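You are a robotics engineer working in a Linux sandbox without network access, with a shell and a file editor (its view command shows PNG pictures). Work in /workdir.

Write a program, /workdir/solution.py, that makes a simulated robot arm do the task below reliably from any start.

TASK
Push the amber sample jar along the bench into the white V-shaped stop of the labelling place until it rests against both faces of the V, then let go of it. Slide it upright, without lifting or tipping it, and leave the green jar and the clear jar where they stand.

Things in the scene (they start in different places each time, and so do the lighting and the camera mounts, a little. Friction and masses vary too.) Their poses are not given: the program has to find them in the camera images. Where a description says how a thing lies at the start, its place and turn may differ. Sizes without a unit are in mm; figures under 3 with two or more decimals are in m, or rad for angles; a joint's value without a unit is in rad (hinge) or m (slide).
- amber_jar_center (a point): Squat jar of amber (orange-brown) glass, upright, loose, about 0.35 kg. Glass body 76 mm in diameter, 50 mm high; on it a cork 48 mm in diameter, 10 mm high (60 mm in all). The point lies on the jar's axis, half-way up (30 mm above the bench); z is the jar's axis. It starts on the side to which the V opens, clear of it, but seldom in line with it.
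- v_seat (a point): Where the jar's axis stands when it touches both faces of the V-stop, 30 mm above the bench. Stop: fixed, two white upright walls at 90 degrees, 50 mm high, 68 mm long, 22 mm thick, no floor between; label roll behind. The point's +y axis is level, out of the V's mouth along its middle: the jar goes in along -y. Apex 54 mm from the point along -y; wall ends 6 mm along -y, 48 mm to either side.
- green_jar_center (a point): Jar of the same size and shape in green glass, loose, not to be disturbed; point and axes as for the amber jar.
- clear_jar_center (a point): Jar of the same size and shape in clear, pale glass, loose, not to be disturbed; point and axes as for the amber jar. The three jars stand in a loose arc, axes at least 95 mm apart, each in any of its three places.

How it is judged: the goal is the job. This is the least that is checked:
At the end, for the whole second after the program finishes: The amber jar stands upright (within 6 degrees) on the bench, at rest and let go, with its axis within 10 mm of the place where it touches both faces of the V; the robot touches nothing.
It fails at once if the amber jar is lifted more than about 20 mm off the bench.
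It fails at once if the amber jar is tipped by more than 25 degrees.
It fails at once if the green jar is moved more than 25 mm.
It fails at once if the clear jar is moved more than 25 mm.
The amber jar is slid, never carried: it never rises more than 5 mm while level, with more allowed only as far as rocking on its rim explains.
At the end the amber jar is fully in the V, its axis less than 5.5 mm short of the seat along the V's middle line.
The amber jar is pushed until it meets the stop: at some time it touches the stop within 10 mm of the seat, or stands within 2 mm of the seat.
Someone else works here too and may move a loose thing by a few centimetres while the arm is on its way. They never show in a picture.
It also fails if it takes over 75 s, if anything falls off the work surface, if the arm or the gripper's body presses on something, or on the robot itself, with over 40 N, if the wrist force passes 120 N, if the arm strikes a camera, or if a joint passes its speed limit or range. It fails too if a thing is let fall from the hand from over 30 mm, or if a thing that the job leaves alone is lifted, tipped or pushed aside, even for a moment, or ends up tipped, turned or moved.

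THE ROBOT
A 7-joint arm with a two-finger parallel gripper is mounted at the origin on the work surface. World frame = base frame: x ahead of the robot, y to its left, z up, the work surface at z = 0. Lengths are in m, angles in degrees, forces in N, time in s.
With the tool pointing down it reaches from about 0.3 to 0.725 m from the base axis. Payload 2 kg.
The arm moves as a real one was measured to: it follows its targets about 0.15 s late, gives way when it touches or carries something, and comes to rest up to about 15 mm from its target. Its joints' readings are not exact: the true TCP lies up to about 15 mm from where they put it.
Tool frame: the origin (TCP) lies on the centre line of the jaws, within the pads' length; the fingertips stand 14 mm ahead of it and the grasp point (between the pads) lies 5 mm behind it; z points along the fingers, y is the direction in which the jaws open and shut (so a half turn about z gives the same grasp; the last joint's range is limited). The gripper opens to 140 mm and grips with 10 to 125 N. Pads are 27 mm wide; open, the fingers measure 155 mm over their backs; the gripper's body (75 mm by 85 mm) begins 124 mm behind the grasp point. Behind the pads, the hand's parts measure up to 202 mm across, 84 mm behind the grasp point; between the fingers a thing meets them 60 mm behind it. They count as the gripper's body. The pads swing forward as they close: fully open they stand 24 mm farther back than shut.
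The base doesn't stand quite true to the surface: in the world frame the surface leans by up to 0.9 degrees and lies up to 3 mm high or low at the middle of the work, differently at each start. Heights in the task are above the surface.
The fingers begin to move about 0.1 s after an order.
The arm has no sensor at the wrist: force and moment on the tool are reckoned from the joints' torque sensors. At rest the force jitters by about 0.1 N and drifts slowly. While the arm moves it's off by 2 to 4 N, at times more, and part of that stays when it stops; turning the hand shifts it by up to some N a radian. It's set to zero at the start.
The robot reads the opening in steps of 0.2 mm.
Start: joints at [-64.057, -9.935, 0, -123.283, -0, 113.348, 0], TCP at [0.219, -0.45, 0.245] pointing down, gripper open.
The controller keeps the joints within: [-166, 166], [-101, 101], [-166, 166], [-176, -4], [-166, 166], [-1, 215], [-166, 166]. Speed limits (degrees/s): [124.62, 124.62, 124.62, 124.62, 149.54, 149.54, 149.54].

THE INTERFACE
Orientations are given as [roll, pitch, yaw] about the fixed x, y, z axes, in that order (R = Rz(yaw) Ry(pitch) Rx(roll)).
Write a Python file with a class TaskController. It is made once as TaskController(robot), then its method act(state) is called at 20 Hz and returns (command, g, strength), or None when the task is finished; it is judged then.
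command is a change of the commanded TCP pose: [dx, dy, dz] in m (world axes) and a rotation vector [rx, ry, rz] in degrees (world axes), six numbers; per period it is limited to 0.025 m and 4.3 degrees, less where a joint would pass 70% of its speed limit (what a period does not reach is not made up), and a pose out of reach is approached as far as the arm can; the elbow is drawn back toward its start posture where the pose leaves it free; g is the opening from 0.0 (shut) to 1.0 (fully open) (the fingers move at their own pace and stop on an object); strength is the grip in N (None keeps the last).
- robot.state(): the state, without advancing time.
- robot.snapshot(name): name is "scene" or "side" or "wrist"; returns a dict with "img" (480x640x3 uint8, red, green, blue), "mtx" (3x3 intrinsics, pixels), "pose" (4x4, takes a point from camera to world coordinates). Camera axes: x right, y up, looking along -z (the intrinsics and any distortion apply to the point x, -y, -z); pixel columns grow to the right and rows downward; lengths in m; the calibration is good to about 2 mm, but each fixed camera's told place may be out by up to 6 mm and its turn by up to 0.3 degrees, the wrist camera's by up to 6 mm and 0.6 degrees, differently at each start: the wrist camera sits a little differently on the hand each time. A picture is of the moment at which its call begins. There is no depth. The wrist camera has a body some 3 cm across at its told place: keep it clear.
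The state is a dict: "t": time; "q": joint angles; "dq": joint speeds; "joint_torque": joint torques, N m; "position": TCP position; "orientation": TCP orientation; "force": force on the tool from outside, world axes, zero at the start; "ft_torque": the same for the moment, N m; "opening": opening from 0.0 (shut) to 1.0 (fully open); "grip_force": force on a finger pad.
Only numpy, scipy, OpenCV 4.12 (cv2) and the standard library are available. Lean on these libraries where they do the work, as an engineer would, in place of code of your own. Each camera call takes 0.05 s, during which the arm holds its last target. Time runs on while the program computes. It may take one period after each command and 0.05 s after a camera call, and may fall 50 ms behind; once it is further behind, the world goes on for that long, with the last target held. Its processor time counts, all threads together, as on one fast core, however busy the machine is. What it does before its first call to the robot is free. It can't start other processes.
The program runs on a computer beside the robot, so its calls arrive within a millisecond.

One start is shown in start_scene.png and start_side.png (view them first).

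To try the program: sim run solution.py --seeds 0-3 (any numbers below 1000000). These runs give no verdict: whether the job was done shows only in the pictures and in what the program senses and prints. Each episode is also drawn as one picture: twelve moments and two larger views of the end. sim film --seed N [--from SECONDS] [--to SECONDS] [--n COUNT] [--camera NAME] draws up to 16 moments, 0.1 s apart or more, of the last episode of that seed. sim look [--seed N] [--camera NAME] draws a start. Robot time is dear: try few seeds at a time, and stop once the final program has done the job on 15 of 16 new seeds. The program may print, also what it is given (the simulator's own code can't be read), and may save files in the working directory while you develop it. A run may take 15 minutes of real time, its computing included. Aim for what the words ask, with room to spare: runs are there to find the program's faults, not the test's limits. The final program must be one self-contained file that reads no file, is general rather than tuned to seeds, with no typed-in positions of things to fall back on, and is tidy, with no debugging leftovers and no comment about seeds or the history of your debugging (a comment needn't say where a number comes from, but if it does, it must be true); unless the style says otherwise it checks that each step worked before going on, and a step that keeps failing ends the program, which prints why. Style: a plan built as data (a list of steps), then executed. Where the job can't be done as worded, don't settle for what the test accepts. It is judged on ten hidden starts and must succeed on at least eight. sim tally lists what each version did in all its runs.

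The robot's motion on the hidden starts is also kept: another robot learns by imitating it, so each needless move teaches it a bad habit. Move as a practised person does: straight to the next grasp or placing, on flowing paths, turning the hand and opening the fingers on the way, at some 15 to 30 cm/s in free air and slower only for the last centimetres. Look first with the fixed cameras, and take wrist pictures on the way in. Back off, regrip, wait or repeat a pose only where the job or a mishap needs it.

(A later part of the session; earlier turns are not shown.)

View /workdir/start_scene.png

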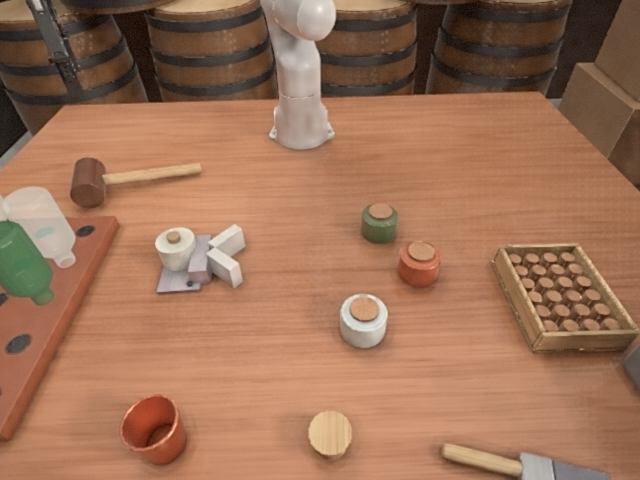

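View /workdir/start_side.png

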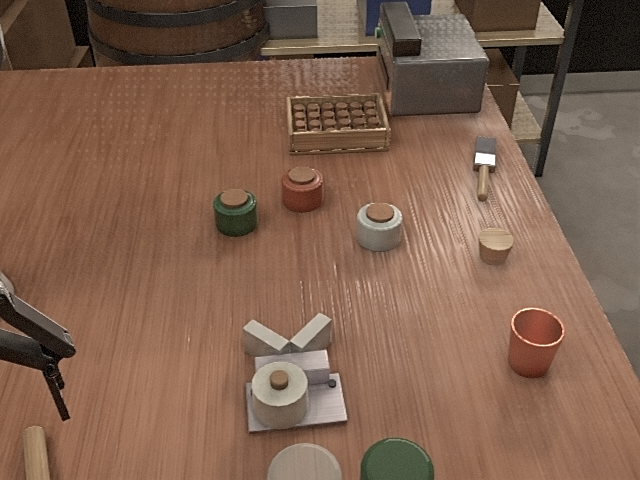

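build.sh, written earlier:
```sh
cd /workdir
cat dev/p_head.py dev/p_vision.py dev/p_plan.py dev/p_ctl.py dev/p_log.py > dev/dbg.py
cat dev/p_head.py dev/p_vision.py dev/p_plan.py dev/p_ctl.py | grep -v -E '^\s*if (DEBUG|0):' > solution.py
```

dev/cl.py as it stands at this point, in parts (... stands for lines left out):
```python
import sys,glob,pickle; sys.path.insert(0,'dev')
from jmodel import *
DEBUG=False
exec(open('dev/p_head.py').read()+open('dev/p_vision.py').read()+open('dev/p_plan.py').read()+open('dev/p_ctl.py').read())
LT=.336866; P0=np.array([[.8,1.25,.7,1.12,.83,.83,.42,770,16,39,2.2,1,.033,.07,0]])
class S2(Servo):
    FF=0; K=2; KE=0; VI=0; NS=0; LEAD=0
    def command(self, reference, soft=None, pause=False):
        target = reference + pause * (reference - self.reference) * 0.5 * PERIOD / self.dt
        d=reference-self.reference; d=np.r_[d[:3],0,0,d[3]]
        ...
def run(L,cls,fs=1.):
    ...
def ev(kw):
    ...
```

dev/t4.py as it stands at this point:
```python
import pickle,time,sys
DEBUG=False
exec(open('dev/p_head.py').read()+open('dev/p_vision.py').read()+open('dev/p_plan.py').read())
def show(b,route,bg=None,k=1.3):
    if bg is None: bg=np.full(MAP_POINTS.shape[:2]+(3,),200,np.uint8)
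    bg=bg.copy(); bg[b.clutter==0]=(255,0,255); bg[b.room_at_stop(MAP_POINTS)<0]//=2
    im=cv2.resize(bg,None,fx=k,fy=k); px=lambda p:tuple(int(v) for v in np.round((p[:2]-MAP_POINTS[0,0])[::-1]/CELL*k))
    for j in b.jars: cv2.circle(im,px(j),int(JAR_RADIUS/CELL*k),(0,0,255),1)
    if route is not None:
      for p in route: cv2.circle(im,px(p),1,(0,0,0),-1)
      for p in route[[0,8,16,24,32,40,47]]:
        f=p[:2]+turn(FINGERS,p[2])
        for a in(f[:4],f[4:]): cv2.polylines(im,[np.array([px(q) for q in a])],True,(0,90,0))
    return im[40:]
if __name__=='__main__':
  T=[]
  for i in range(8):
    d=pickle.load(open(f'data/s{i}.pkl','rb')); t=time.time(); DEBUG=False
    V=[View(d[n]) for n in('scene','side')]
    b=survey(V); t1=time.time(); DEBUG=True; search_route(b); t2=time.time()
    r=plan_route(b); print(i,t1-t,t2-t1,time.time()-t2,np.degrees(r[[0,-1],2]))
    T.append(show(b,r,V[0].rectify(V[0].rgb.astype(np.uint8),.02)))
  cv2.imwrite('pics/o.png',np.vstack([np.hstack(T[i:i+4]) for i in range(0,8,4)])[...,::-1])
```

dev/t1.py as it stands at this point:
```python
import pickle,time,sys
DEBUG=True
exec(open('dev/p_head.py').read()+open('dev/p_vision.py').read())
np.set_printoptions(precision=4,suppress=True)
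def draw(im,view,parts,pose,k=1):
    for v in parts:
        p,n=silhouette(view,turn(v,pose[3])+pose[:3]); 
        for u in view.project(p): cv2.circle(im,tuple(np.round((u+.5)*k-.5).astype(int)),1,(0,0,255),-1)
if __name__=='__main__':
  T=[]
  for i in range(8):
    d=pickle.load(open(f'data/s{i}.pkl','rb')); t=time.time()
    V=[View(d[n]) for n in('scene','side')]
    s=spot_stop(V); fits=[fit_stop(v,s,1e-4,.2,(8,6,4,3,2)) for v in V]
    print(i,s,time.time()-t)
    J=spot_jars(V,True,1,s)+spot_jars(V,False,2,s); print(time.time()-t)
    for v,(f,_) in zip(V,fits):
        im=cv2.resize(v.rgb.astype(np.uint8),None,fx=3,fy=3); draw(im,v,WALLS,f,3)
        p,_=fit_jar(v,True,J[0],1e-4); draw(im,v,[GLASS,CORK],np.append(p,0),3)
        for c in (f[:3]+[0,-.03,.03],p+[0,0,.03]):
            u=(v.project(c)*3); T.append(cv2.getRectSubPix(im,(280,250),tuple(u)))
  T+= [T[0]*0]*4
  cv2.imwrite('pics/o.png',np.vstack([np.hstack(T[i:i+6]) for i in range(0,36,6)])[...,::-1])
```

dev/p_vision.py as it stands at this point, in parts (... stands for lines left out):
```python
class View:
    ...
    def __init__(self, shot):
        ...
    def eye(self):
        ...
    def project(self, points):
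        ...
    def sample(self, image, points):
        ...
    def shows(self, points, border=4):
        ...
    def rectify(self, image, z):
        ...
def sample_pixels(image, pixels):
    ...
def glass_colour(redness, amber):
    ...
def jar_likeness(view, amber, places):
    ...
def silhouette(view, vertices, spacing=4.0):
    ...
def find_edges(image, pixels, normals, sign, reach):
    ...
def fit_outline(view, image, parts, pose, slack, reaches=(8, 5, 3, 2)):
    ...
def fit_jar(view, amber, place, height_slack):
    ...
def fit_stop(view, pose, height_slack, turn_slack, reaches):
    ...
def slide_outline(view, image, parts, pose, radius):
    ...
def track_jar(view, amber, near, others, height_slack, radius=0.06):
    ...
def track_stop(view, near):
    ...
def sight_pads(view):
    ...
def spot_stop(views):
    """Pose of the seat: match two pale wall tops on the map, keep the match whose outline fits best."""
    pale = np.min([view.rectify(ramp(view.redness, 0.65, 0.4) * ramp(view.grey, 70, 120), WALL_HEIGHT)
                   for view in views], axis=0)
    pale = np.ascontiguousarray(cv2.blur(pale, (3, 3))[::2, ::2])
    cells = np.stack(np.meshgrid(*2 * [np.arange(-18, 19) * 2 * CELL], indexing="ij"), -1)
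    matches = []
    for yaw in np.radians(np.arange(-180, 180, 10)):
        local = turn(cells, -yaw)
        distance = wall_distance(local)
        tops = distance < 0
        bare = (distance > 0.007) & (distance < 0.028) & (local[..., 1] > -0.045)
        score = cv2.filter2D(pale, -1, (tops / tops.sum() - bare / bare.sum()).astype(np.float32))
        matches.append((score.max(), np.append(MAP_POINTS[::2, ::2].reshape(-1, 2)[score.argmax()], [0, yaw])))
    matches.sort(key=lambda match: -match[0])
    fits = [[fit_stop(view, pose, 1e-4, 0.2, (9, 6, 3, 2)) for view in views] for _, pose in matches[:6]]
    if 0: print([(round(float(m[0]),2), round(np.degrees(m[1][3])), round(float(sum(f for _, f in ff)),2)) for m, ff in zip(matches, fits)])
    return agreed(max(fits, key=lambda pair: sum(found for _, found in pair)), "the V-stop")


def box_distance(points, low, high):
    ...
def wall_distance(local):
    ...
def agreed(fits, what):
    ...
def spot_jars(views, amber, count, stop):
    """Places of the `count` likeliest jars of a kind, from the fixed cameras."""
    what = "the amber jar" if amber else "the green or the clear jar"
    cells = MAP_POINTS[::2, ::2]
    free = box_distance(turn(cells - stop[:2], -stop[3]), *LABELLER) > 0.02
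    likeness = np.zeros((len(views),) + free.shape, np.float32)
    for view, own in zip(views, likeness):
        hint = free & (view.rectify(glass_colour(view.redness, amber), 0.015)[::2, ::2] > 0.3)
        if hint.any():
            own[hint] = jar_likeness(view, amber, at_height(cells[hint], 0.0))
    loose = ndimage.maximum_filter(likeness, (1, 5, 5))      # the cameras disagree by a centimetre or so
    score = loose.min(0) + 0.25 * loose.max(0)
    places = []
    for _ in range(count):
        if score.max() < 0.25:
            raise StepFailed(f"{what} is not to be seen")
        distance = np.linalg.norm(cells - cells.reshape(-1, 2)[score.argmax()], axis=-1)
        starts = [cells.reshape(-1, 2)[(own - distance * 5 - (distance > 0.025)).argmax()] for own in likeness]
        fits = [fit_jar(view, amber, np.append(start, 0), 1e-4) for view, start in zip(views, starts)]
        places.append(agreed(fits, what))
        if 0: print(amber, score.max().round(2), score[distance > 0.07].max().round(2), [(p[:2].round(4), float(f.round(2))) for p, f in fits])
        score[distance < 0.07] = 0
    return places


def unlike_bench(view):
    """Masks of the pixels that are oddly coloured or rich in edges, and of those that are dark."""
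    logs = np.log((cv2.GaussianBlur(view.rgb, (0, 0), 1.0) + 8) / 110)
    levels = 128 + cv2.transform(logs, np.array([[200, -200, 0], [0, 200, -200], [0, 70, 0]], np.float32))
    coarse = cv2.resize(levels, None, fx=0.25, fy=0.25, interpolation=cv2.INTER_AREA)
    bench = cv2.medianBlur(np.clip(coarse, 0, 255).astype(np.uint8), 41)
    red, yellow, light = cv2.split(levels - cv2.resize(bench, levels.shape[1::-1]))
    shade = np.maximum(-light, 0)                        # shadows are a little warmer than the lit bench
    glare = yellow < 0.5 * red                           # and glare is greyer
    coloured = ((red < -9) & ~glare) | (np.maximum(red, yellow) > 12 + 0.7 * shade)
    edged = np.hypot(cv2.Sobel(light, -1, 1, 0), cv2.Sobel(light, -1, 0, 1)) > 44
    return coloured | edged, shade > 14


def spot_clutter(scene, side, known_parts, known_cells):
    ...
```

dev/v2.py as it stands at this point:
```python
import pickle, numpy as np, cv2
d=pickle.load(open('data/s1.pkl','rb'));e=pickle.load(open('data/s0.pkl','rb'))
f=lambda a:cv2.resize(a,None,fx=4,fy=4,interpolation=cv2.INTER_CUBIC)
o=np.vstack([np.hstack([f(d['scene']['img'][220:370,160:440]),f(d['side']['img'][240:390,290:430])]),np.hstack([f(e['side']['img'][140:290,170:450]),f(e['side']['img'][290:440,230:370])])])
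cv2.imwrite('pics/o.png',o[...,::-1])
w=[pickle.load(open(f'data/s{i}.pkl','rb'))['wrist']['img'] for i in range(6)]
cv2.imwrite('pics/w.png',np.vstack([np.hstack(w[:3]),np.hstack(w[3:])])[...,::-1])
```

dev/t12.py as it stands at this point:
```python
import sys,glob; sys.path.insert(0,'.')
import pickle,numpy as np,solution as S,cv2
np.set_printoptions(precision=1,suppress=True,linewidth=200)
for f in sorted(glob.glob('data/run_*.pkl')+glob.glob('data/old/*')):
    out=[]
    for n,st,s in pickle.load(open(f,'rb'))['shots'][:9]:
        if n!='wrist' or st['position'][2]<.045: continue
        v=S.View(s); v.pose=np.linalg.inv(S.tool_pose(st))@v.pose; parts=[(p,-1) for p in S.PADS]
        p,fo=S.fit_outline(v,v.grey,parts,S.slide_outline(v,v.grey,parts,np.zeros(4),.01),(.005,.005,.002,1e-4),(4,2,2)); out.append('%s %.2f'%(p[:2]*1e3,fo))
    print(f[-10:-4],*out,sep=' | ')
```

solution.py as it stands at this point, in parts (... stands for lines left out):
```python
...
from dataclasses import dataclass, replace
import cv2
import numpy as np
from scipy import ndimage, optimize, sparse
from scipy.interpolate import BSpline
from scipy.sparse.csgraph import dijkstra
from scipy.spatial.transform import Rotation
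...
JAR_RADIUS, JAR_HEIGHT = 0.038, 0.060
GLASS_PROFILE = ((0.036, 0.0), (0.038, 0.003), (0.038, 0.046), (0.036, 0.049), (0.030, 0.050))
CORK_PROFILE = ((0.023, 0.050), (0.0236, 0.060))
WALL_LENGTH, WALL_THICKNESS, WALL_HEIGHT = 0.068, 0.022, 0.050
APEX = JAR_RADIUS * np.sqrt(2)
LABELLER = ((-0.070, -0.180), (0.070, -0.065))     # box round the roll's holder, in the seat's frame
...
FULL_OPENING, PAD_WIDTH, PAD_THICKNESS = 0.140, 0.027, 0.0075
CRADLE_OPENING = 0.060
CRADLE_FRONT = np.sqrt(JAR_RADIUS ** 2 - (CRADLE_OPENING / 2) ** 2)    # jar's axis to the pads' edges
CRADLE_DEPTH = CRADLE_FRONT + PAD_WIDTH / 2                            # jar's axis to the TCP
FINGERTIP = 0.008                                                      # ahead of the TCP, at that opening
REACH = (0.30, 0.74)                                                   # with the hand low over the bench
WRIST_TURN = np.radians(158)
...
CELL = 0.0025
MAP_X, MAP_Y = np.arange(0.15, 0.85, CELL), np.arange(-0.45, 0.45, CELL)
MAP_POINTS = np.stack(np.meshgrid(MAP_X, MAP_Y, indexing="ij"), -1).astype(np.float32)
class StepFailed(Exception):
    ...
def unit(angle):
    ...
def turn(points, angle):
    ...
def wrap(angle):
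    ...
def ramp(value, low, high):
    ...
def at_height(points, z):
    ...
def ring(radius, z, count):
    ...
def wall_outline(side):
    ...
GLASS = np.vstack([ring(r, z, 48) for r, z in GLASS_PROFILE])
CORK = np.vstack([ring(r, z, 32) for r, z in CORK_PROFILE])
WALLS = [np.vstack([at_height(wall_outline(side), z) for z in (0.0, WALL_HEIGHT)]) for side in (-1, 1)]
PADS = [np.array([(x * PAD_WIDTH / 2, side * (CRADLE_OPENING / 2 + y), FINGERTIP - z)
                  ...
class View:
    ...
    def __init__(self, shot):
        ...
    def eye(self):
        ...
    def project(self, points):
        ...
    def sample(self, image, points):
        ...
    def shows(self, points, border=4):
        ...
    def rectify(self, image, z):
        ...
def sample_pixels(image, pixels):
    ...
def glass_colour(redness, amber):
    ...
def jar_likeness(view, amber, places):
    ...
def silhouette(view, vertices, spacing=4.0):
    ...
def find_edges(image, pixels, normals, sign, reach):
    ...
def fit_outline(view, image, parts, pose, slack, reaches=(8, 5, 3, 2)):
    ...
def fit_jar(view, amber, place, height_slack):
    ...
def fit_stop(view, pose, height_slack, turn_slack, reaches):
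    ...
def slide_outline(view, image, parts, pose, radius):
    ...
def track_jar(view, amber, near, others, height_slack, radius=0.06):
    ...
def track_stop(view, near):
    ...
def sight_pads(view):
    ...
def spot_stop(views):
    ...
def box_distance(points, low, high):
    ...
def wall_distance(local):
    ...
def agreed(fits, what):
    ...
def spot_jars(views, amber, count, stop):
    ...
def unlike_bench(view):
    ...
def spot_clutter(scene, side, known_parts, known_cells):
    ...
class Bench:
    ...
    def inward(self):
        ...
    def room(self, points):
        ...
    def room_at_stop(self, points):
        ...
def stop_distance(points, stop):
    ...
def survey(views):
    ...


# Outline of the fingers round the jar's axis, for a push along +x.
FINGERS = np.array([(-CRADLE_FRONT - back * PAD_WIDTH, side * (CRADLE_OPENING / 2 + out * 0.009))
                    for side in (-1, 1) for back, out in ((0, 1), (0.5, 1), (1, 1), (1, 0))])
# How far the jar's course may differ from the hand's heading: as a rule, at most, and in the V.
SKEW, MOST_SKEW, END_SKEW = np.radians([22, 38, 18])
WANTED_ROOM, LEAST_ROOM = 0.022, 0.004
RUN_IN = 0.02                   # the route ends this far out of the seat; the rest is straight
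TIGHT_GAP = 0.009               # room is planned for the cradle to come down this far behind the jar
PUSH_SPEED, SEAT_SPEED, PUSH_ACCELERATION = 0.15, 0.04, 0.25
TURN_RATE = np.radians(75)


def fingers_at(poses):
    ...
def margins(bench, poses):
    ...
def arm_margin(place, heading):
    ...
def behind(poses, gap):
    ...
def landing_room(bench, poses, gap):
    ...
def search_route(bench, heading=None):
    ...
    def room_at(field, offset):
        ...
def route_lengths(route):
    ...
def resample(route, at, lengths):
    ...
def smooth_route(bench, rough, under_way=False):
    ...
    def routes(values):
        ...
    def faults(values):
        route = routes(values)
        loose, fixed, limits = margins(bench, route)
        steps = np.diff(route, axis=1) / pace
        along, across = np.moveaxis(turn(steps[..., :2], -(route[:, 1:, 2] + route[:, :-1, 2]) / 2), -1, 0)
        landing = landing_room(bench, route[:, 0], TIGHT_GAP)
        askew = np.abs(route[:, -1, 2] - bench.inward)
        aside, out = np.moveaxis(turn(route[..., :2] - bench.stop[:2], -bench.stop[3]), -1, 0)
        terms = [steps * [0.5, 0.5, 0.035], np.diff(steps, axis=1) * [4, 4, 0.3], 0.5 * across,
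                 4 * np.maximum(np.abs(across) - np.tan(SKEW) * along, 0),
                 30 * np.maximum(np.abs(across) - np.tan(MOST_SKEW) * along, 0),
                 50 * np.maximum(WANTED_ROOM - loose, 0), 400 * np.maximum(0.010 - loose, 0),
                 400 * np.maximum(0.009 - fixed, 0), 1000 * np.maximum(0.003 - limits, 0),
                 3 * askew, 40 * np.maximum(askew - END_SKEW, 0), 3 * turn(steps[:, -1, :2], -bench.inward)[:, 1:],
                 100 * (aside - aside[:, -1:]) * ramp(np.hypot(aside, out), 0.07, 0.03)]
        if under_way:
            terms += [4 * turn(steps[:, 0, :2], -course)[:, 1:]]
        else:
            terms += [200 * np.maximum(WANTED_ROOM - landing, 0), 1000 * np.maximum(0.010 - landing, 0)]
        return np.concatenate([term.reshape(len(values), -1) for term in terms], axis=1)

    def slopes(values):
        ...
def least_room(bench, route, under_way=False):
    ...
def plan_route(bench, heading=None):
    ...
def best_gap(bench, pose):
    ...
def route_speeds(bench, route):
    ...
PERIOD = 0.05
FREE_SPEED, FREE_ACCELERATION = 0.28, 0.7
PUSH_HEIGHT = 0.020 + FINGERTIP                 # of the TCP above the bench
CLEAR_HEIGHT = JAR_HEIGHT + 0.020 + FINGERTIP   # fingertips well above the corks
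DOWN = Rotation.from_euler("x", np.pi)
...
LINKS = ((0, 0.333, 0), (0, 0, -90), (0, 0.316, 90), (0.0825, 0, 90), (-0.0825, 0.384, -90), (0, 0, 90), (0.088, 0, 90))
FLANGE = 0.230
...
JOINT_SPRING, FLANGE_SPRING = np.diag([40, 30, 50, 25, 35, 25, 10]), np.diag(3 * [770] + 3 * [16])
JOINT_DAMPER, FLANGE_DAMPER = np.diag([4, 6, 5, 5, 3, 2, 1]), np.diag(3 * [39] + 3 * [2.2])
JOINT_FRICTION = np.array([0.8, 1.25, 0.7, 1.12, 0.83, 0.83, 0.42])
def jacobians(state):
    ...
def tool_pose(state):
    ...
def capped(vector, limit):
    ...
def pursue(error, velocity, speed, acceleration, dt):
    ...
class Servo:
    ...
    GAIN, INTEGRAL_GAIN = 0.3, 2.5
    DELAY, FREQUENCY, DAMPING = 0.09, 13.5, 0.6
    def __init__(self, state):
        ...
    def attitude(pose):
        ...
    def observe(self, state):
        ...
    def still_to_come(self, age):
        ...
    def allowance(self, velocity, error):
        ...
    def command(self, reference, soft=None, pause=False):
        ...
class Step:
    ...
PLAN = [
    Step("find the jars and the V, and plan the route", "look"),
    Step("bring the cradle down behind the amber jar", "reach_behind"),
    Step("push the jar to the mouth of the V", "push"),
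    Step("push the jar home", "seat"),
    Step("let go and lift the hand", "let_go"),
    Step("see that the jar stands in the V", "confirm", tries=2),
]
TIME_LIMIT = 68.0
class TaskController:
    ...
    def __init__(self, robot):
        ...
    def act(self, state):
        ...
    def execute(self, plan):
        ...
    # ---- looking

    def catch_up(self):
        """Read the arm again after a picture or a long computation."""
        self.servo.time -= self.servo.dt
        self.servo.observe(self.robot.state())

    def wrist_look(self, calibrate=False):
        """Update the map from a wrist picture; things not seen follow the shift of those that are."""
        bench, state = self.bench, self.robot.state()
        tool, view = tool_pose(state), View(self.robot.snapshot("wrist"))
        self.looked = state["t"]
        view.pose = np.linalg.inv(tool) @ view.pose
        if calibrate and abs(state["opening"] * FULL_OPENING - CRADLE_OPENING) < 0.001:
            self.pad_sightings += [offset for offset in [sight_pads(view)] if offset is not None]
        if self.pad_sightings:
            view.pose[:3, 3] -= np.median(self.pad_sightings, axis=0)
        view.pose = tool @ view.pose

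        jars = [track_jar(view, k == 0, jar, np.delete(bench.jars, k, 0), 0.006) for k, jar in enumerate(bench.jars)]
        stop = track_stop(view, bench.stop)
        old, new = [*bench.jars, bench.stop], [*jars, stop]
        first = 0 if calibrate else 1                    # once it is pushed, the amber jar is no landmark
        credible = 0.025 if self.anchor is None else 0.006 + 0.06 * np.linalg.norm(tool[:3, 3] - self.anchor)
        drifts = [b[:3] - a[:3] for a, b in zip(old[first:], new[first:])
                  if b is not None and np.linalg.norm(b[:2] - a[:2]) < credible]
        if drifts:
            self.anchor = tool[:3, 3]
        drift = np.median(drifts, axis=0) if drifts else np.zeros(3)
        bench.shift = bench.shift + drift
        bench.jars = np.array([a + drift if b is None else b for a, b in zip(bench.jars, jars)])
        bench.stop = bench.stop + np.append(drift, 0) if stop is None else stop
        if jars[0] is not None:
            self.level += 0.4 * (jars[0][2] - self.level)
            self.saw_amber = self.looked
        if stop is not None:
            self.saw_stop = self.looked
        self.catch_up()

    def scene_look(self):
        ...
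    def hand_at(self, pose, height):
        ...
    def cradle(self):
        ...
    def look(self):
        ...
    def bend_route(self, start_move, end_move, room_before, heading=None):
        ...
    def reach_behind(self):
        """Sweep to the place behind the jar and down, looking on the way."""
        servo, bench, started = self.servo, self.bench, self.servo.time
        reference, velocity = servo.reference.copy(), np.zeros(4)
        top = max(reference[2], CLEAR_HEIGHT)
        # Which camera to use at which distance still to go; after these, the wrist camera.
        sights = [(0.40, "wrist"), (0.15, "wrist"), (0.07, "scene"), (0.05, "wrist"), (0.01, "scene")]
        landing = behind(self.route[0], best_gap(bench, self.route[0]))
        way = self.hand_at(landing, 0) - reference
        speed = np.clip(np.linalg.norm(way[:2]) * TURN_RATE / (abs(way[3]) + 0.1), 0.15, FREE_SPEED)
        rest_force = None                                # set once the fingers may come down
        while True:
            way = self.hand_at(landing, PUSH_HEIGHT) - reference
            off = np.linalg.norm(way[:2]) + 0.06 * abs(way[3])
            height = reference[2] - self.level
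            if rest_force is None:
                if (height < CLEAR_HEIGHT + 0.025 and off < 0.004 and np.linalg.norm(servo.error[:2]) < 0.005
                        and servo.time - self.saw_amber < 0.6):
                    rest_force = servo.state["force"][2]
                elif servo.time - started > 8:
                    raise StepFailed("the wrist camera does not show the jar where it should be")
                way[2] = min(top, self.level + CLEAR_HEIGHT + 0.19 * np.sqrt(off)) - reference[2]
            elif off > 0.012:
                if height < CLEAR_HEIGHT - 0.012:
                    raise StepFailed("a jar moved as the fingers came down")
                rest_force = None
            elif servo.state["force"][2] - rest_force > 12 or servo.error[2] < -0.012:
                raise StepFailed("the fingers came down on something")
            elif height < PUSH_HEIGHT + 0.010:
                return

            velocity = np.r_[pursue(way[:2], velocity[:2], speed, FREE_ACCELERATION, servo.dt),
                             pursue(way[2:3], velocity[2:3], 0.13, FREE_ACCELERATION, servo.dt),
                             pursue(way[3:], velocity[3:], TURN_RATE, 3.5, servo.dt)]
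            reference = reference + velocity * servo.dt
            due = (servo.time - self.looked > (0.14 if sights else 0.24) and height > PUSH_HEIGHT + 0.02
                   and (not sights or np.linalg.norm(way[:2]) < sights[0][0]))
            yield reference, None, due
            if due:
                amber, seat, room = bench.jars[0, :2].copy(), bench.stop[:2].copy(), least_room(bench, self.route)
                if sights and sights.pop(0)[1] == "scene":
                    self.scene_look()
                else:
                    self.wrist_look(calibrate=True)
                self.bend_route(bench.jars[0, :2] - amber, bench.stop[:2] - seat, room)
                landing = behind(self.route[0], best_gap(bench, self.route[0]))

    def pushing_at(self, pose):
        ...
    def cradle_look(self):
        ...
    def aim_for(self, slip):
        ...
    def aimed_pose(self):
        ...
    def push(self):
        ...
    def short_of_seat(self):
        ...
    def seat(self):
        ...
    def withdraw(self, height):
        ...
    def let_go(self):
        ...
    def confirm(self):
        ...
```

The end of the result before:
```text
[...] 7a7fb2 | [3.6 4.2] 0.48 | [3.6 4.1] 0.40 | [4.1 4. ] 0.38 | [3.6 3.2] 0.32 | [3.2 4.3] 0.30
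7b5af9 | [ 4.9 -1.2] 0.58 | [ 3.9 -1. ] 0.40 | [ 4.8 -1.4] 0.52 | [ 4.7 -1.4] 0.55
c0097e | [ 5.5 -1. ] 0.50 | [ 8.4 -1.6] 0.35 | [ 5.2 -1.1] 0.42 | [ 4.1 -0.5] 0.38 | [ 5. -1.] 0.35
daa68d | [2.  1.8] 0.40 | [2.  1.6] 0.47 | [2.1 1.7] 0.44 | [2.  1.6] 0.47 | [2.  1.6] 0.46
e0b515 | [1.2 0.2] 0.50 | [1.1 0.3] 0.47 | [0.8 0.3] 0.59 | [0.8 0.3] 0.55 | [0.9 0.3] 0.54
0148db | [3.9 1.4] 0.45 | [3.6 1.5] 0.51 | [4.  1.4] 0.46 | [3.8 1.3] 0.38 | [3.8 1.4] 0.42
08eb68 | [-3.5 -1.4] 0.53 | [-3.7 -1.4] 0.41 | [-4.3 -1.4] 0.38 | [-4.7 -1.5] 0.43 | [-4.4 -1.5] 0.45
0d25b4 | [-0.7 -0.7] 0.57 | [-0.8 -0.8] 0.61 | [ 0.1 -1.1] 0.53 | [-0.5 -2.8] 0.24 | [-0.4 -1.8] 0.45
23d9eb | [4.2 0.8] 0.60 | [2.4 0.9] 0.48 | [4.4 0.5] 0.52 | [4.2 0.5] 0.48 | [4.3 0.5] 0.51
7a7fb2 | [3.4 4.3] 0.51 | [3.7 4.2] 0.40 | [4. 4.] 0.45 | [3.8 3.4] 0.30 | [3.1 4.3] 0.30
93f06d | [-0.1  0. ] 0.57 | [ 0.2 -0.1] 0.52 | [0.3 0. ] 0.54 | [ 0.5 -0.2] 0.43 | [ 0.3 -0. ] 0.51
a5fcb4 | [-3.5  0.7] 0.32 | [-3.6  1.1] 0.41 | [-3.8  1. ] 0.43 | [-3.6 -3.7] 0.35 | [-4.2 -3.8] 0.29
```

```bash
cd /workdir; python3 - <<'E'
s=open('dev/p_ctl.py').read()
s=s.replace("def wrist_look(self, calibrate=False):","def wrist_look(self, approaching=False):").replace("wrist_look(calibrate=True)","wrist_look(approaching=True)").replace("first = 0 if calibrate else 1                    #","first = 0 if approaching else 1                  #")
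s=s.replace('''        if calibrate and abs(state["opening"] * FULL_OPENING - CRADLE_OPENING) < 0.001:
''','''        cradled = abs(state["opening"] * FULL_OPENING - CRADLE_OPENING) < 0.001
        if approaching and cradled and tool[2, 3] > self.level + CLEAR_HEIGHT - 0.01:      # clear of their shadows
''')
s=s.replace("        if self.pad_sightings:\n","        if self.pad_sightings:                           # the pads show where the camera really sits\n")
open('dev/p_ctl.py','w').write(s)
s=open('dev/p_plan.py').read()
s=s.replace("WANTED_ROOM, LEAST_ROOM = 0.022, 0.004","WANTED_ROOM, LEAST_ROOM = 0.022, 0.003").replace("0.009 - fixed","0.007 - fixed")
open('dev/p_plan.py','w').write(s)
E
sh dev/build.sh; cat dev/dbg.py - > dev/fault.py <<'E'
_T2=TaskController
class TaskController(_T2):
    n=0;m=0
    def push(s):
        s.n+=1
        for i,o in enumerate(super().push()):
            if s.n==1 and i==30: raise StepFailed("injected")
            yield o
    def confirm(s):
        s.m+=1
        if s.m==1: raise StepFailed("injected")
        yield from super().confirm()
E
sim run dev/fault.py --seeds 108 > data/o3.txt; grep -v -E "pads|jar |wrist$|scene$" data/o3.txt; cat solution.py | sed -n '/^# -* the job/,$p'
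```

```text
seed 108: ran (17.21 s, 0.36 s of it while the program computed)
  printed:
    0.00 look
      0.05 side
    [[0.5187, 0.0862, 0.0], [0.5944, 0.2331, 0.0], [0.6446, 0.1086, 0.0]] [ 0.5223 -0.1673  0.     -0.2908] [ 0.0083  0.007  -0.    ]
        PLAN room 48.2 fixed 14.1 lim 117.2 [276. 257.]
    0.23 reach_behind
        stop [ 512.5 -186.2    0.3 -290.2] [ -9.8 -18.9   0.3   0.5] f0.06
        stop [ 528.7 -179.4   -5.  -285.9] [10.4  0.8 -0.   4.8] f0.67
        PLAN room 71.2 fixed 14.1 lim 106.2 [282. 259.]
    3.48 push
        slip [-1.  -0.6] room 66.0
        slip [-1.   1.1] room 83.5
        slip [-0.8  1.2] room 122.5
    6.98 look
      7.03 side
    [[0.5384, -0.122, -0.0], [0.5942, 0.2334, 0.0], [0.6446, 0.1083, 0.0]] [ 0.5223 -0.1671  0.     -0.2889] [ 0.0082  0.0074 -0.    ]
        PLAN room 84.6 fixed 14.1 lim 129.6 [251. 252.]
    7.21 reach_behind
        stop [ 525.7 -181.8    0.9 -285.6] [  3.4 -14.7   0.9   3.3] f0.79
        stop [ 525.2 -181.3    0.2 -285.1] [-0.5  0.5 -0.7  0.5] f0.82
        stop [ 525.  -179.2   -0.5 -285.2] [-0.1  2.1 -0.7 -0.1] f0.79
        stop [ 525.5 -178.1   -1.2 -280.5] [ 0.4  1.2 -0.7  4.7] f0.56
    8.56 push
        stop [ 525.7 -176.8   -1.3 -281.6] [ 0.2  1.2 -0.1 -1.2] f0.44
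        slip [ -4.9 -10.5] room 160.2
    9.36 seat
        stop [ 524.1 -176.4   -1.7 -279.6] [-1.6  0.5 -0.4  2. ] f0.76
        short 0.2 lead 7.9
    10.06 let_go
    11.21 confirm
    12.11 look
      12.16 side
    12.11 look
      12.26 side
    12.11 look
      12.41 side
    [[0.5211, -0.1639, -0.0], [0.6447, 0.1081, 0.0], [0.5945, 0.2331, 0.0]] [ 0.5222 -0.1671  0.     -0.2838] [ 0.0083  0.0071 -0.    ]
    12.51 reach_behind
        stop [ 523.2 -180.7    0.7 -286.7] [  1.  -13.5   0.7  -2.9] f0.78
        stop [ 523.3 -180.5    0.7 -287.3] [ 0.   0.2  0.  -0.6] f0.77
        stop [ 523.9 -178.7    0.3 -285.3] [ 0.6  1.8 -0.4  2. ] f0.67
        stop [ 524.3 -177.1   -0.3 -283.1] [ 0.4  1.6 -0.6  2.2] f0.64
    13.81 push
    14.06 seat
        stop [ 524.1 -176.4   -0.9 -279.2] [-0.2  0.8 -0.7  3.9] f0.76
        short 0.1 lead 8.0
    14.71 let_go
    15.86 confirm
        stop [ 524.1 -178.    -0.1 -283.6] [-0.  -1.7  0.8 -4.4] f0.67
        final 0.0
    log f36d25
seed 108 drawn, picture: /workdir/pics/film_24_108.png
1 run
# ---------------------------------------------------------------- the job

@dataclass(frozen=True)
class Step:
    name: str
    action: str                 # a method of TaskController: yields commands, raises StepFailed
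    tries: int = 3


PLAN = [
    Step("find the jars and the V, and plan the route", "look"),
    Step("bring the cradle down behind the amber jar", "reach_behind"),
    Step("push the jar to the mouth of the V", "push"),
    Step("push the jar home", "seat"),
    Step("let go and lift the hand", "let_go"),
    Step("see that the jar stands in the V", "confirm", tries=2),
]
TIME_LIMIT = 68.0


class TaskController:
    """Carries out PLAN.  After a failed step the hand is lifted clear and the plan starts afresh."""

    def __init__(self, robot):
        self.robot = robot
        self.servo = None
        self.bench = self.route = None
        self.aim = None                     # where the cradle must be for the jar to be seated
        self.scene_bias = np.zeros(3)       # from the scene camera's frame to that of the first map
        self.level = 0.0                    # height of the bench under the amber jar, by the arm's readings
        self.pad_sightings = []
        self.anchor = None                  # where the TCP was when the wrist camera last placed the map
        self.looked = self.saw_amber = self.saw_stop = -np.inf
        self.program = self.execute(PLAN)

    def act(self, state):
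        if self.servo is None:
            self.servo = Servo(state)
        self.servo.observe(state)
        if state["t"] > TIME_LIMIT:
            print("Stopped: out of time.")
            return None
        order = next(self.program, None)
        if order is None:
            return None
        return self.servo.command(*order), CRADLE_OPENING / FULL_OPENING, 60.0

    def execute(self, plan):
        failures = dict.fromkeys(plan, 0)
        while True:
            try:
                for step in plan:
                    yield from getattr(self, step.action)()
                print("Done: the amber jar stands in the V.")
                return
            except StepFailed as reason:
                failures[step] += 1
                print(f"Could not {step.name}: {reason}.")
                yield from self.withdraw(0.2)
                if failures[step] >= step.tries:
                    print(f"Stopped: that step failed {step.tries} times.")
                    return

    # ---- looking

    def catch_up(self):
        """Read the arm again after a picture or a long computation."""
        self.servo.time -= self.servo.dt
        self.servo.observe(self.robot.state())

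    def wrist_look(self, approaching=False):
        """Update the map from a wrist picture; things not seen follow the shift of those that are."""
        bench, state = self.bench, self.robot.state()
        tool, view = tool_pose(state), View(self.robot.snapshot("wrist"))
        self.looked = state["t"]
        view.pose = np.linalg.inv(tool) @ view.pose
        cradled = abs(state["opening"] * FULL_OPENING - CRADLE_OPENING) < 0.001
        if approaching and cradled and tool[2, 3] > self.level + CLEAR_HEIGHT - 0.01:      # clear of their shadows
            self.pad_sightings += [offset for offset in [sight_pads(view)] if offset is not None]
        if self.pad_sightings:                           # the pads show where the camera really sits
            view.pose[:3, 3] -= np.median(self.pad_sightings, axis=0)
        view.pose = tool @ view.pose

        jars = [track_jar(view, k == 0, jar, np.delete(bench.jars, k, 0), 0.006) for k, jar in enumerate(bench.jars)]
        stop = track_stop(view, bench.stop)
        old, new = [*bench.jars, bench.stop], [*jars, stop]
        first = 0 if approaching else 1                  # once it is pushed, the amber jar is no landmark
        credible = 0.025 if self.anchor is None else 0.006 + 0.06 * np.linalg.norm(tool[:3, 3] - self.anchor)
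        drifts = [b[:3] - a[:3] for a, b in zip(old[first:], new[first:])
                  if b is not None and np.linalg.norm(b[:2] - a[:2]) < credible]
        if drifts:
            self.anchor = tool[:3, 3]
        drift = np.median(drifts, axis=0) if drifts else np.zeros(3)
        bench.shift = bench.shift + drift
        bench.jars = np.array([a + drift if b is None else b for a, b in zip(bench.jars, jars)])
        bench.stop = bench.stop + np.append(drift, 0) if stop is None else stop
        if jars[0] is not None:
            self.level += 0.4 * (jars[0][2] - self.level)
            self.saw_amber = self.looked
        if stop is not None:
            self.saw_stop = self.looked
        self.catch_up()

    def scene_look(self):
        """Notice jars that someone has moved."""
        bench, view = self.bench, View(self.robot.snapshot("scene"))
        self.looked = self.servo.time
        offset = self.scene_bias + bench.shift
        for k in range(3):
            near = np.append((bench.jars[k] - offset)[:2], 0)
            place = track_jar(view, k == 0, near, np.delete(bench.jars, k, 0) - offset, 1e-4)
            if place is not None and np.linalg.norm(place - near) > 0.013:
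                bench.jars[k] += place - near
        self.catch_up()

    def hand_at(self, pose, height):
        """The reference that cradles a jar at pose (x, y, heading)."""
        return np.r_[pose[:2] - CRADLE_DEPTH * unit(pose[2]), self.level + height, pose[2] - np.pi]

    def cradle(self):
        """Where a jar in the cradle stands now, by the arm's readings."""
        return (tool_pose(self.servo.state) @ [-CRADLE_DEPTH, 0, 0, 1])[:2]

    # ---- steps

    def look(self):
        views = [View(self.robot.snapshot(name)) for name in ("scene", "side")]
        self.bench, self.anchor = survey(views), None
        self.scene_bias = np.median([jar - fit_jar(views[0], k == 0, jar, 1e-4)[0]
                                     for k, jar in enumerate(self.bench.jars)], axis=0)
        self.route = plan_route(self.bench)
        self.catch_up()
        yield from ()

    def bend_route(self, start_move, end_move, room_before, heading=None):
        """Bend the route to the updated map; reshape it where it has lost room, or else plan anew."""
        bench, under_way = self.bench, heading is not None
        lengths = route_lengths(self.route)
        blend = (lengths / max(lengths[-1], 0.02))[:, None]
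        self.route = self.route + at_height((1 - blend) * start_move + blend * end_move, 0.0)
        if lengths[-1] > 0.04 and least_room(bench, self.route, under_way) < min(room_before, WANTED_ROOM) - 0.003:
            self.route = smooth_route(bench, self.route, under_way)
        room = least_room(bench, self.route, under_way)
        cramped = room < (LEAST_ROOM if under_way else min(0.010, room_before - 0.003))
        if cramped or np.linalg.norm(start_move) > 0.02:
            self.route = plan_route(bench, heading)
        self.catch_up()

    def reach_behind(self):
        """Sweep to the place behind the jar and down, looking on the way."""
        servo, bench, started = self.servo, self.bench, self.servo.time
        reference, velocity = servo.reference.copy(), np.zeros(4)
        top = max(reference[2], CLEAR_HEIGHT)
        # Which camera to use at which distance still to go; after these, the wrist camera.
        sights = [(0.40, "wrist"), (0.15, "wrist"), (0.07, "scene"), (0.05, "wrist"), (0.01, "scene")]
        landing = behind(self.route[0], best_gap(bench, self.route[0]))
        way = self.hand_at(landing, 0) - reference
        speed = np.clip(np.linalg.norm(way[:2]) * TURN_RATE / (abs(way[3]) + 0.1), 0.15, FREE_SPEED)
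        rest_force = None                                # set once the fingers may come down
        while True:
            way = self.hand_at(landing, PUSH_HEIGHT) - reference
            off = np.linalg.norm(way[:2]) + 0.06 * abs(way[3])
            height = reference[2] - self.level
            if rest_force is None:
                if (height < CLEAR_HEIGHT + 0.025 and off < 0.004 and np.linalg.norm(servo.error[:2]) < 0.005
                        and servo.time - self.saw_amber < 0.6):
                    rest_force = servo.state["force"][2]
                elif servo.time - started > 8:
                    raise StepFailed("the wrist camera does not show the jar where it should be")
                way[2] = min(top, self.level + CLEAR_HEIGHT + 0.19 * np.sqrt(off)) - reference[2]
            elif off > 0.012:
                if height < CLEAR_HEIGHT - 0.012:
                    raise StepFailed("a jar moved as the fingers came down")
                rest_force = None
            elif servo.state["force"][2] - rest_force > 12 or servo.error[2] < -0.012:
                raise StepFailed("the fingers came down on something")
            elif height < PUSH_HEIGHT + 0.010:
                return

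            velocity = np.r_[pursue(way[:2], velocity[:2], speed, FREE_ACCELERATION, servo.dt),
                             pursue(way[2:3], velocity[2:3], 0.13, FREE_ACCELERATION, servo.dt),
                             pursue(way[3:], velocity[3:], TURN_RATE, 3.5, servo.dt)]
            reference = reference + velocity * servo.dt
            due = (servo.time - self.looked > (0.14 if sights else 0.24) and height > PUSH_HEIGHT + 0.02
                   and (not sights or np.linalg.norm(way[:2]) < sights[0][0]))
            yield reference, None, due
            if due:
                amber, seat, room = bench.jars[0, :2].copy(), bench.stop[:2].copy(), least_room(bench, self.route)
                if sights and sights.pop(0)[1] == "scene":
                    self.scene_look()
                else:
                    self.wrist_look(approaching=True)
                self.bend_route(bench.jars[0, :2] - amber, bench.stop[:2] - seat, room)
                landing = behind(self.route[0], best_gap(bench, self.route[0]))

    def pushing_at(self, pose):
        """The reference for a jar pose, its height easing toward that for pushing."""
        reference = self.hand_at(pose, PUSH_HEIGHT)
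        reference[2] = 0.65 * self.servo.reference[2] + 0.35 * reference[2]
        return reference

    def cradle_look(self):
        """A wrist picture while pushing; returns how far the jar is from its place in the cradle."""
        cradle = self.cradle()
        if (cradle - self.bench.jars[0, :2]) @ unit(self.servo.reference[3] + np.pi) > 0:
            self.bench.jars[0, :2] = cradle
        self.wrist_look()
        return self.bench.jars[0, :2] - cradle

    def aim_for(self, slip):
        """Where to take the cradle; a small slip is an error of sight, which the V's place shares."""
        return self.bench.stop[:2] - (slip if np.linalg.norm(slip) < 0.004 else 0)

    def aimed_pose(self):
        """The jar pose (x, y, heading) that the present reference cradles."""
        heading = self.servo.reference[3] + np.pi
        return np.append(self.servo.reference[:2] + CRADLE_DEPTH * unit(heading), heading)

    def push(self):
        """Follow the route to just short of the seat, keeping it true to what the wrist camera sees."""
        servo, bench = self.servo, self.bench
        self.aim = bench.stop[:2].copy()
        speed, rest_force = 0.0, servo.state["force"].copy()
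        while True:
            route = np.vstack([self.aimed_pose(), self.route, np.append(self.aim, self.route[-1, 2])])
            lengths, speeds = route_lengths(route), route_speeds(bench, route)
            done, due = 0.0, False
            while not due:
                if np.linalg.norm(servo.error[:2]) > 0.02 or np.linalg.norm(servo.state["force"] - rest_force) > 25:
                    raise StepFailed("something is in the way")
                speed = min(speed + PUSH_ACCELERATION * servo.dt, np.interp(done, lengths, speeds))
                done += speed * servo.dt
                left = lengths[-1] - done
                due = servo.time - self.looked > (0.25 if left < 0.1 else 0.5) and lengths[1] < done < lengths[-2]
                yield self.pushing_at(resample(route, done, lengths)), None, due
                if left < 0.012:
                    return

            here = self.aimed_pose()
            self.route = np.vstack([here, route[:-1][lengths[:-1] > done]])
            room = least_room(bench, self.route, True)
            slip = self.cradle_look()
            if servo.time - self.saw_amber > 1.5 or np.linalg.norm(slip) > 0.02:
                raise StepFailed("the jar has left the cradle")
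            change = self.aim_for(slip) - self.aim
            self.aim += change
            bench.jars[0, :2] = here[:2]
            self.bend_route(np.zeros(2), change, room, here[2])
            bench.jars[0, :2] = self.cradle()

    def short_of_seat(self):
        return np.linalg.norm(self.bench.jars[0, :2] - self.bench.stop[:2])

    def seat(self):
        """Go on along the V's middle line until the jar stalls against both faces."""
        servo, bench = self.servo, self.bench
        inward = unit(bench.inward)
        place, heading = np.split(self.aimed_pose(), [2])
        trail, press = [], 0.007
        while True:
            aside = self.aim - place - ((self.aim - place) @ inward) * inward
            place = place + (SEAT_SPEED * inward + capped(aside / 0.15, 0.5 * SEAT_SPEED)) * servo.dt
            touching = (self.aim - self.cradle()) @ inward < 0.008
            due = not trail and servo.time - self.saw_stop > 0.5
            yield self.pushing_at(np.append(place, heading)), inward if touching else None, due
            if due:
                self.aim = self.aim_for(self.cradle_look())
            trail.append(self.cradle() @ inward)
            lead = servo.error[:2] @ inward
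            if lead > press and len(trail) > 3 and trail[-1] - trail[-4] < 0.001:
                self.aim = self.aim_for(self.cradle_look())
                if min(self.saw_amber, self.saw_stop) == self.looked and self.short_of_seat() < 0.002:
                    return
                press = lead + 0.006
            if lead > 0.03 or (place - self.aim) @ inward > 0.05:
                raise StepFailed("the jar does not come to rest in the V")

    def withdraw(self, height):
        """Draw the cradle back from the jar and lift it, in one sweep; slowly while close to something."""
        servo = self.servo
        reference, velocity = servo.reference.copy(), np.zeros(3)
        goal, forward = reference[:3].copy(), unit(reference[3] + np.pi)
        touch, over_corks = np.array(servo.state["position"][:2]), self.level + JAR_HEIGHT + FINGERTIP
        low, cramped = servo.state["position"][2] < over_corks - 0.01, False
        if low:
            pose = np.append(self.cradle(), reference[3] + np.pi)
            gap = best_gap(self.bench, pose)
            goal[:2] = touch - gap * forward
            cramped = gap < 0.012 or self.bench.room(fingers_at(behind(pose, gap))).min() < WANTED_ROOM
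        while reference[2] < self.level + height - 0.001 or abs(servo.expected[2] - reference[2]) > 0.004:
            pressing = low and (servo.expected[:2] - touch) @ forward > 0
            if (reference[:2] - goal[:2]) @ forward < 0.005:
                goal[2] = max(goal[2], self.level + height)
            lift = 0.06 if cramped and reference[2] < over_corks else 0.17
            velocity = np.r_[pursue((goal - reference[:3])[:2], velocity[:2], 0.15, FREE_ACCELERATION, servo.dt),
                             pursue((goal - reference[:3])[2:], velocity[2:], lift, FREE_ACCELERATION, servo.dt)]
            reference[:3] += velocity * servo.dt
            yield reference, forward if pressing else None

    def let_go(self):
        yield from self.withdraw(CLEAR_HEIGHT + 0.02)
        if self.servo.state["position"][2] < self.level + CLEAR_HEIGHT:
            raise StepFailed("the hand has not come clear")

    def confirm(self):
        self.wrist_look()
        if min(self.saw_amber, self.saw_stop) < self.looked:
            raise StepFailed("the wrist camera does not show both jar and V")
        if self.short_of_seat() > 0.0035:
            raise StepFailed(f"the jar is {1000 * self.short_of_seat():.0f} mm from the seat")
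        yield from ()
```

```bash
cd /workdir; grep -E "peaks|Could|Done" data/o3.txt; cat > dev/t13.py <<'E'
import sys; sys.path.insert(0,'.')
import pickle,numpy as np,solution as S,cv2
sh=pickle.load(open('data/run_f36d25.pkl','rb'))['shots']; k=[i for i,s in enumerate(sh) if s[0]=='side']
cv2.imwrite('pics/o.png',np.hstack([sh[k[2]-1][2]['img'],sh[k[2]][2]['img']])[...,::-1])
for i in k:
    V=[S.View(sh[j][2]) for j in(i-1,i)]; st=S.spot_stop(V)
    P=np.array([[x,y,0] for x in np.arange(.50,.55,.005) for y in np.arange(-.19,-.11,.005)]); print(st.round(3),[S.jar_likeness(v,True,P).max().round(2) for v in V],[S.fit_jar(v,True,P[S.jar_likeness(v,True,P).argmax()],1e-4) for v in V])
E
python3 dev/t13.py
```

View /workdir/pics/o.png

```text
  peaks (forces smoothed over 0.04 s; joint_speed as a share of its limit): {'wrist_N': 10.04, 'joint_speed': 0.31}; upsets: ['amber_jar was moved 27 mm at 2.0 s']
    Could not push the jar to the mouth of the V: injected.
    Could not see that the jar stands in the V: injected.
    Could not find the jars and the V, and plan the route: the outline of the green or the clear jar is not to be seen.
    Could not find the jars and the V, and plan the route: the outline of the green or the clear jar is not to be seen.
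    Done: the amber jar stands in the V.
[ 0.522 -0.167  0.    -0.291] [np.float32(0.0), np.float32(0.0)] [(array([ 4.93924508e-01, -1.12073695e-01,  4.22093796e-08]), np.float64(0.046875)), (array([ 4.94286725e-01, -1.83136385e-01,  7.63285009e-08]), np.float64(0.19230769230769232))]
[ 0.522 -0.167  0.    -0.289] [np.float32(1.0), np.float32(0.84)] [(array([ 5.32309809e-01, -1.24080266e-01,  2.29838671e-07]), np.float64(0.6818181818181818)), (array([ 5.44625579e-01, -1.19854775e-01, -6.85084265e-07]), np.float64(0.631578947368421))]
[ 0.522 -0.167  0.    -0.284] [np.float32(1.0), np.float32(0.73)] [(array([ 5.11921580e-01, -1.70385954e-01, -2.11458175e-07]), np.float64(0.5303030303030303)), (array([ 5.29559327e-01, -1.57127942e-01, -3.19501785e-07]), np.float64(0.4155844155844156))]
[ 0.522 -0.167  0.    -0.287] [np.float32(1.0), np.float32(0.74)] [(array([ 5.12967661e-01, -1.70465673e-01, -6.13579209e-08]), np.float64(0.5)), (array([ 5.29596791e-01, -1.57087934e-01, -2.96078350e-07]), np.float64(0.4155844155844156))]
[ 0.522 -0.167  0.    -0.284] [np.float32(1.0), np.float32(0.73)] [(array([ 5.12702343e-01, -1.70600900e-01, -1.47060907e-07]), np.float64(0.5151515151515151)), (array([ 5.29595604e-01, -1.57108738e-01, -3.09744208e-07]), np.float64(0.4155844155844156))]
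```

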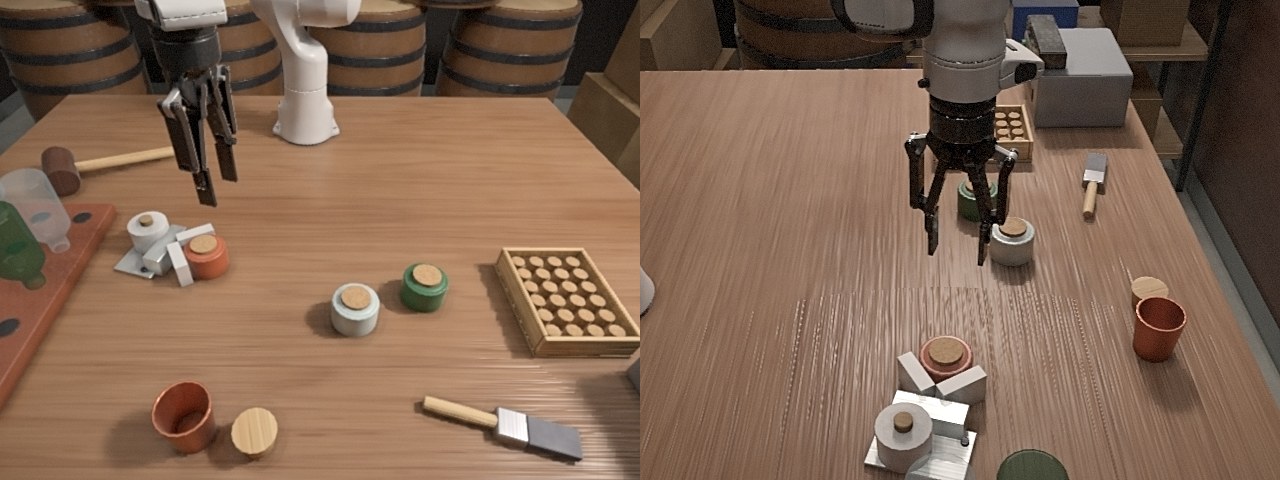

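```bash
cd /workdir; python3 - <<'E'
s=open('dev/p_vision.py').read()
a=s.index("    places = []\n    for _ in range(count):"); b=s.index("def unlike_bench")
s=s[:a]+'''    candidates = []
    while len(candidates) < count + 3 and score.max() > 0.15:
        distance = np.linalg.norm(cells - cells.reshape(-1, 2)[score.argmax()], axis=-1)
        starts = [cells.reshape(-1, 2)[(own - distance * 5 - (distance > 0.025)).argmax()] for own in likeness]
        fits = [fit_jar(view, amber, np.append(start, 0), 1e-4) for view, start in zip(views, starts)]
        candidates.append((max(found for _, found in fits) + 0.25 * score.max(), fits))
        score[distance < 0.07] = 0
    if len(candidates) < count:
        raise StepFailed(f"{what} is not to be seen")
    candidates.sort(key=lambda candidate: -candidate[0])
    if 0: print(amber, [round(float(c[0]), 2) for c in candidates], ((candidates[0][1][0][0]-candidates[0][1][1][0])[:2]*1e3).round())
    return [agreed(fits, what) for _, fits in candidates[:count]]


'''+s[b:]
s=s.replace('"""Places of the `count` likeliest jars of a kind, from the fixed cameras."""','"""Places of `count` jars of a kind: those of the likely spots whose outlines fit best."""')
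s=s.replace("for m, ff in zip(matches, fits)])","for m, ff in zip(matches, fits)], [((p[0][0]-p[1][0])[:2]*1e3).round() for p in [max(fits, key=lambda pair: sum(found for _, found in pair))]])")
open('dev/p_vision.py','w').write(s)
E
cat > dev/t14.py <<'E'
import pickle,glob
DEBUG=False
exec((open('dev/p_head.py').read()+open('dev/p_vision.py').read()+open('dev/p_plan.py').read()).replace('if 0:','if 1:'))
S=[[d['scene'],d['side']] for d in [pickle.load(open(f'data/s{i}.pkl','rb')) for i in range(8)]]
for f in sorted(glob.glob('data/run_*')):
    sh=pickle.load(open(f,'rb'))['shots']; S+=[[sh[i-1][2],sh[i][2]] for i,s in enumerate(sh) if s[0]=='side'][:3] if not f[9:15] in '08eb68 7a7fb2' else []
for s in S: b=survey([View(x) for x in s]); print('  ',(b.jars[:,:2]*1e3).round().tolist())
E
python3 dev/t14.py
```

```text
[(0.9, -20, 1.31), (0.82, -30, 1.32), (0.81, 70, 0.81), (0.81, -110, 0.75), (0.78, -10, 1.31), (0.74, -100, 0.51)] [array([-7., -3.])]
True [0.84, 0.38, 0.3, 0.13] [-14.  -1.]
False [1.02, 0.97, 0.26, 0.25, 0.17] [-7. -6.]
   [[530.0, 111.0], [661.0, 82.0], [425.0, 158.0]]
[(0.83, 20, 1.3), (0.77, 30, 1.32), (0.74, -60, 0.74), (0.74, -70, 0.81), (0.72, 110, 0.7), (0.71, 10, 1.32)] [array([4., 6.])]
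True [0.86, 0.42, 0.19, 0.12] [4. 6.]
False [1.08, 1.07, 0.32, 0.2, 0.18] [2. 5.]
   [[563.0, 127.0], [707.0, 143.0], [533.0, 232.0]]
[(0.9, -10, 1.23), (0.86, -100, 0.71), (0.84, 0, 1.23), (0.83, -20, 1.23), (0.8, 80, 0.8), (0.77, -110, 0.65)] [array([-2.,  3.])]
True [0.79, 0.2, 0.16, 0.12] [-7. -3.]
False [1.12, 1.07, 0.32, 0.29, 0.15] [-9. -7.]
   [[491.0, 284.0], [675.0, 173.0], [479.0, 142.0]]
[(0.85, -90, 0.5), (0.83, 0, 1.21), (0.79, 90, 0.73), (0.78, -80, 0.58), (0.75, 10, 1.19), (0.75, -100, 0.62)] [array([3., 7.])]
True [0.9, 0.45, 0.18, 0.14] [2. 8.]
False [1.02, 1.01, 0.33, 0.3, 0.21] [-0.  6.]
   [[650.0, 31.0], [459.0, 151.0], [598.0, 159.0]]
[(0.89, -10, 1.33), (0.83, 0, 1.33), (0.81, -100, 0.77), (0.8, 80, 0.81), (0.79, -20, 1.33), (0.74, -90, 0.75)] [array([-4., -1.])]
True [0.84, 0.35, 0.16, 0.11] [-6. -2.]
False [1.07, 1.06, 0.3, 0.26, 0.18] [-8. -4.]
   [[551.0, 149.0], [662.0, 116.0], [612.0, 239.0]]
[(0.85, -20, 1.2), (0.78, -110, 0.73), (0.78, -10, 1.21), (0.74, -100, 0.75), (0.73, -30, 1.22), (0.73, 70, 0.8)] [array([5., 2.])]
True [0.83, 0.51, 0.42, 0.38] [ 3. -4.]
False [1.05, 1.01, 0.33, 0.31, 0.2] [-0. -8.]
   [[605.0, 80.0], [694.0, 143.0], [463.0, 114.0]]
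[(0.86, 0, 1.12), (0.83, 10, 1.12), (0.79, 90, 0.82), (0.74, 100, 0.81), (0.73, -10, 1.12), (0.7, -90, 0.63)] [array([-3., -6.])]
True [0.76, 0.53, 0.35, 0.23] [-6. -5.]
False [0.98, 0.92, 0.28, 0.26, 0.19] [-7. -8.]
   [[525.0, 153.0], [702.0, 178.0], [422.0, 120.0]]
[(0.89, -10, 1.09), (0.84, -20, 1.09), (0.79, -100, 0.69), (0.78, 80, 0.71), (0.77, 0, 1.04), (0.77, 70, 0.74)] [array([1., 0.])]
True [0.85, 0.26, 0.18, 0.18] [-1. -5.]
False [1.01, 0.94, 0.3, 0.25, 0.23] [-6. -8.]
   [[670.0, 71.0], [565.0, 220.0], [411.0, 128.0]]
[(0.8, -100, 0.74), (0.75, -90, 0.74), (0.75, -10, 1.14), (0.72, -110, 0.53), (0.72, -20, 1.15), (0.67, 0, 1.14)] [array([9., 3.])]
True [0.87, 0.44, 0.39, 0.2] [11. -1.]
False [1.01, 0.99, 0.36, 0.32, 0.21] [ 6. -1.]
   [[655.0, 258.0], [646.0, 122.0], [432.0, 132.0]]
[(0.66, 20, 1.21), (0.65, 10, 1.2), (0.65, 110, 0.68), (0.63, -80, 0.6), (0.62, -70, 0.65), (0.62, 100, 0.66)] [array([11.,  1.])]
True [0.78, 0.26, 0.22, 0.17] [12.  2.]
False [1.03, 0.96, 0.36, 0.27, 0.19] [11.  0.]
   [[471.0, 26.0], [646.0, 100.0], [573.0, 193.0]]
[(0.81, -20, 1.03), (0.78, 70, 0.73), (0.78, -30, 1.03), (0.77, 60, 0.65), (0.7, -10, 1.03), (0.65, -110, 0.61)] [array([-1.,  8.])]
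True [0.73, 0.3, 0.2, 0.17] [ 3. -1.]
False [1.07, 1.04, 0.27, 0.27, 0.17] [3. 9.]
   [[479.0, 205.0], [648.0, 151.0], [480.0, 81.0]]
[(0.85, 20, 1.02), (0.84, 10, 1.02), (0.76, -80, 0.59), (0.74, 100, 0.68), (0.72, 30, 1.05), (0.71, 90, 0.7)] [array([-4.,  6.])]
True [0.86, 0.52, 0.44, 0.27] [-7.  9.]
False [1.05, 1.03, 0.33, 0.29, 0.25] [-8.  4.]
   [[532.0, 278.0], [648.0, 108.0], [496.0, 84.0]]
[(0.73, -20, 1.26), (0.73, 70, 0.77), (0.71, -10, 1.27), (0.67, 60, 0.55), (0.66, 80, 0.76), (0.65, -100, 0.78)] [array([ 0., 13.])]
True [0.81, 0.47, 0.43, 0.17] [-4. 11.]
False [0.95, 0.95, 0.34, 0.28] [-7.  8.]
   [[582.0, 281.0], [670.0, 151.0], [440.0, 128.0]]
[(0.91, -20, 1.3), (0.86, -10, 1.3), (0.81, 70, 0.91), (0.79, -100, 0.74), (0.78, -110, 0.7), (0.76, 80, 0.9)] [array([-13.,  -5.])]
True [0.96, 0.41, 0.36, 0.19] [-13.  -7.]
False [1.05, 1.04, 0.35, 0.24] [-19. -14.]
   [[519.0, 86.0], [594.0, 233.0], [645.0, 109.0]]
[(0.9, -20, 1.25), (0.86, -10, 1.24), (0.81, 70, 0.87), (0.8, -100, 0.75), (0.78, -110, 0.76), (0.77, 80, 0.87)] [array([-12.,  -5.])]
True [0.94, 0.51, 0.49, 0.36] [-12.  -4.]
False [0.97, 0.95, 0.4, 0.3] [-17. -15.]
   [[538.0, -122.0], [645.0, 108.0], [594.0, 233.0]]
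[(0.81, -100, 0.74), (0.78, -110, 0.72), (0.76, -10, 1.23), (0.73, -20, 1.22), (0.7, -90, 0.71), (0.68, 70, 0.79)] [array([-13.,  -5.])]
True [0.77, 0.36, 0.36, 0.19] [-18. -13.]
False [0.91, 0.88, 0.4, 0.24] [-17. -15.]
   [[521.0, -164.0], [645.0, 108.0], [594.0, 233.0]]
```

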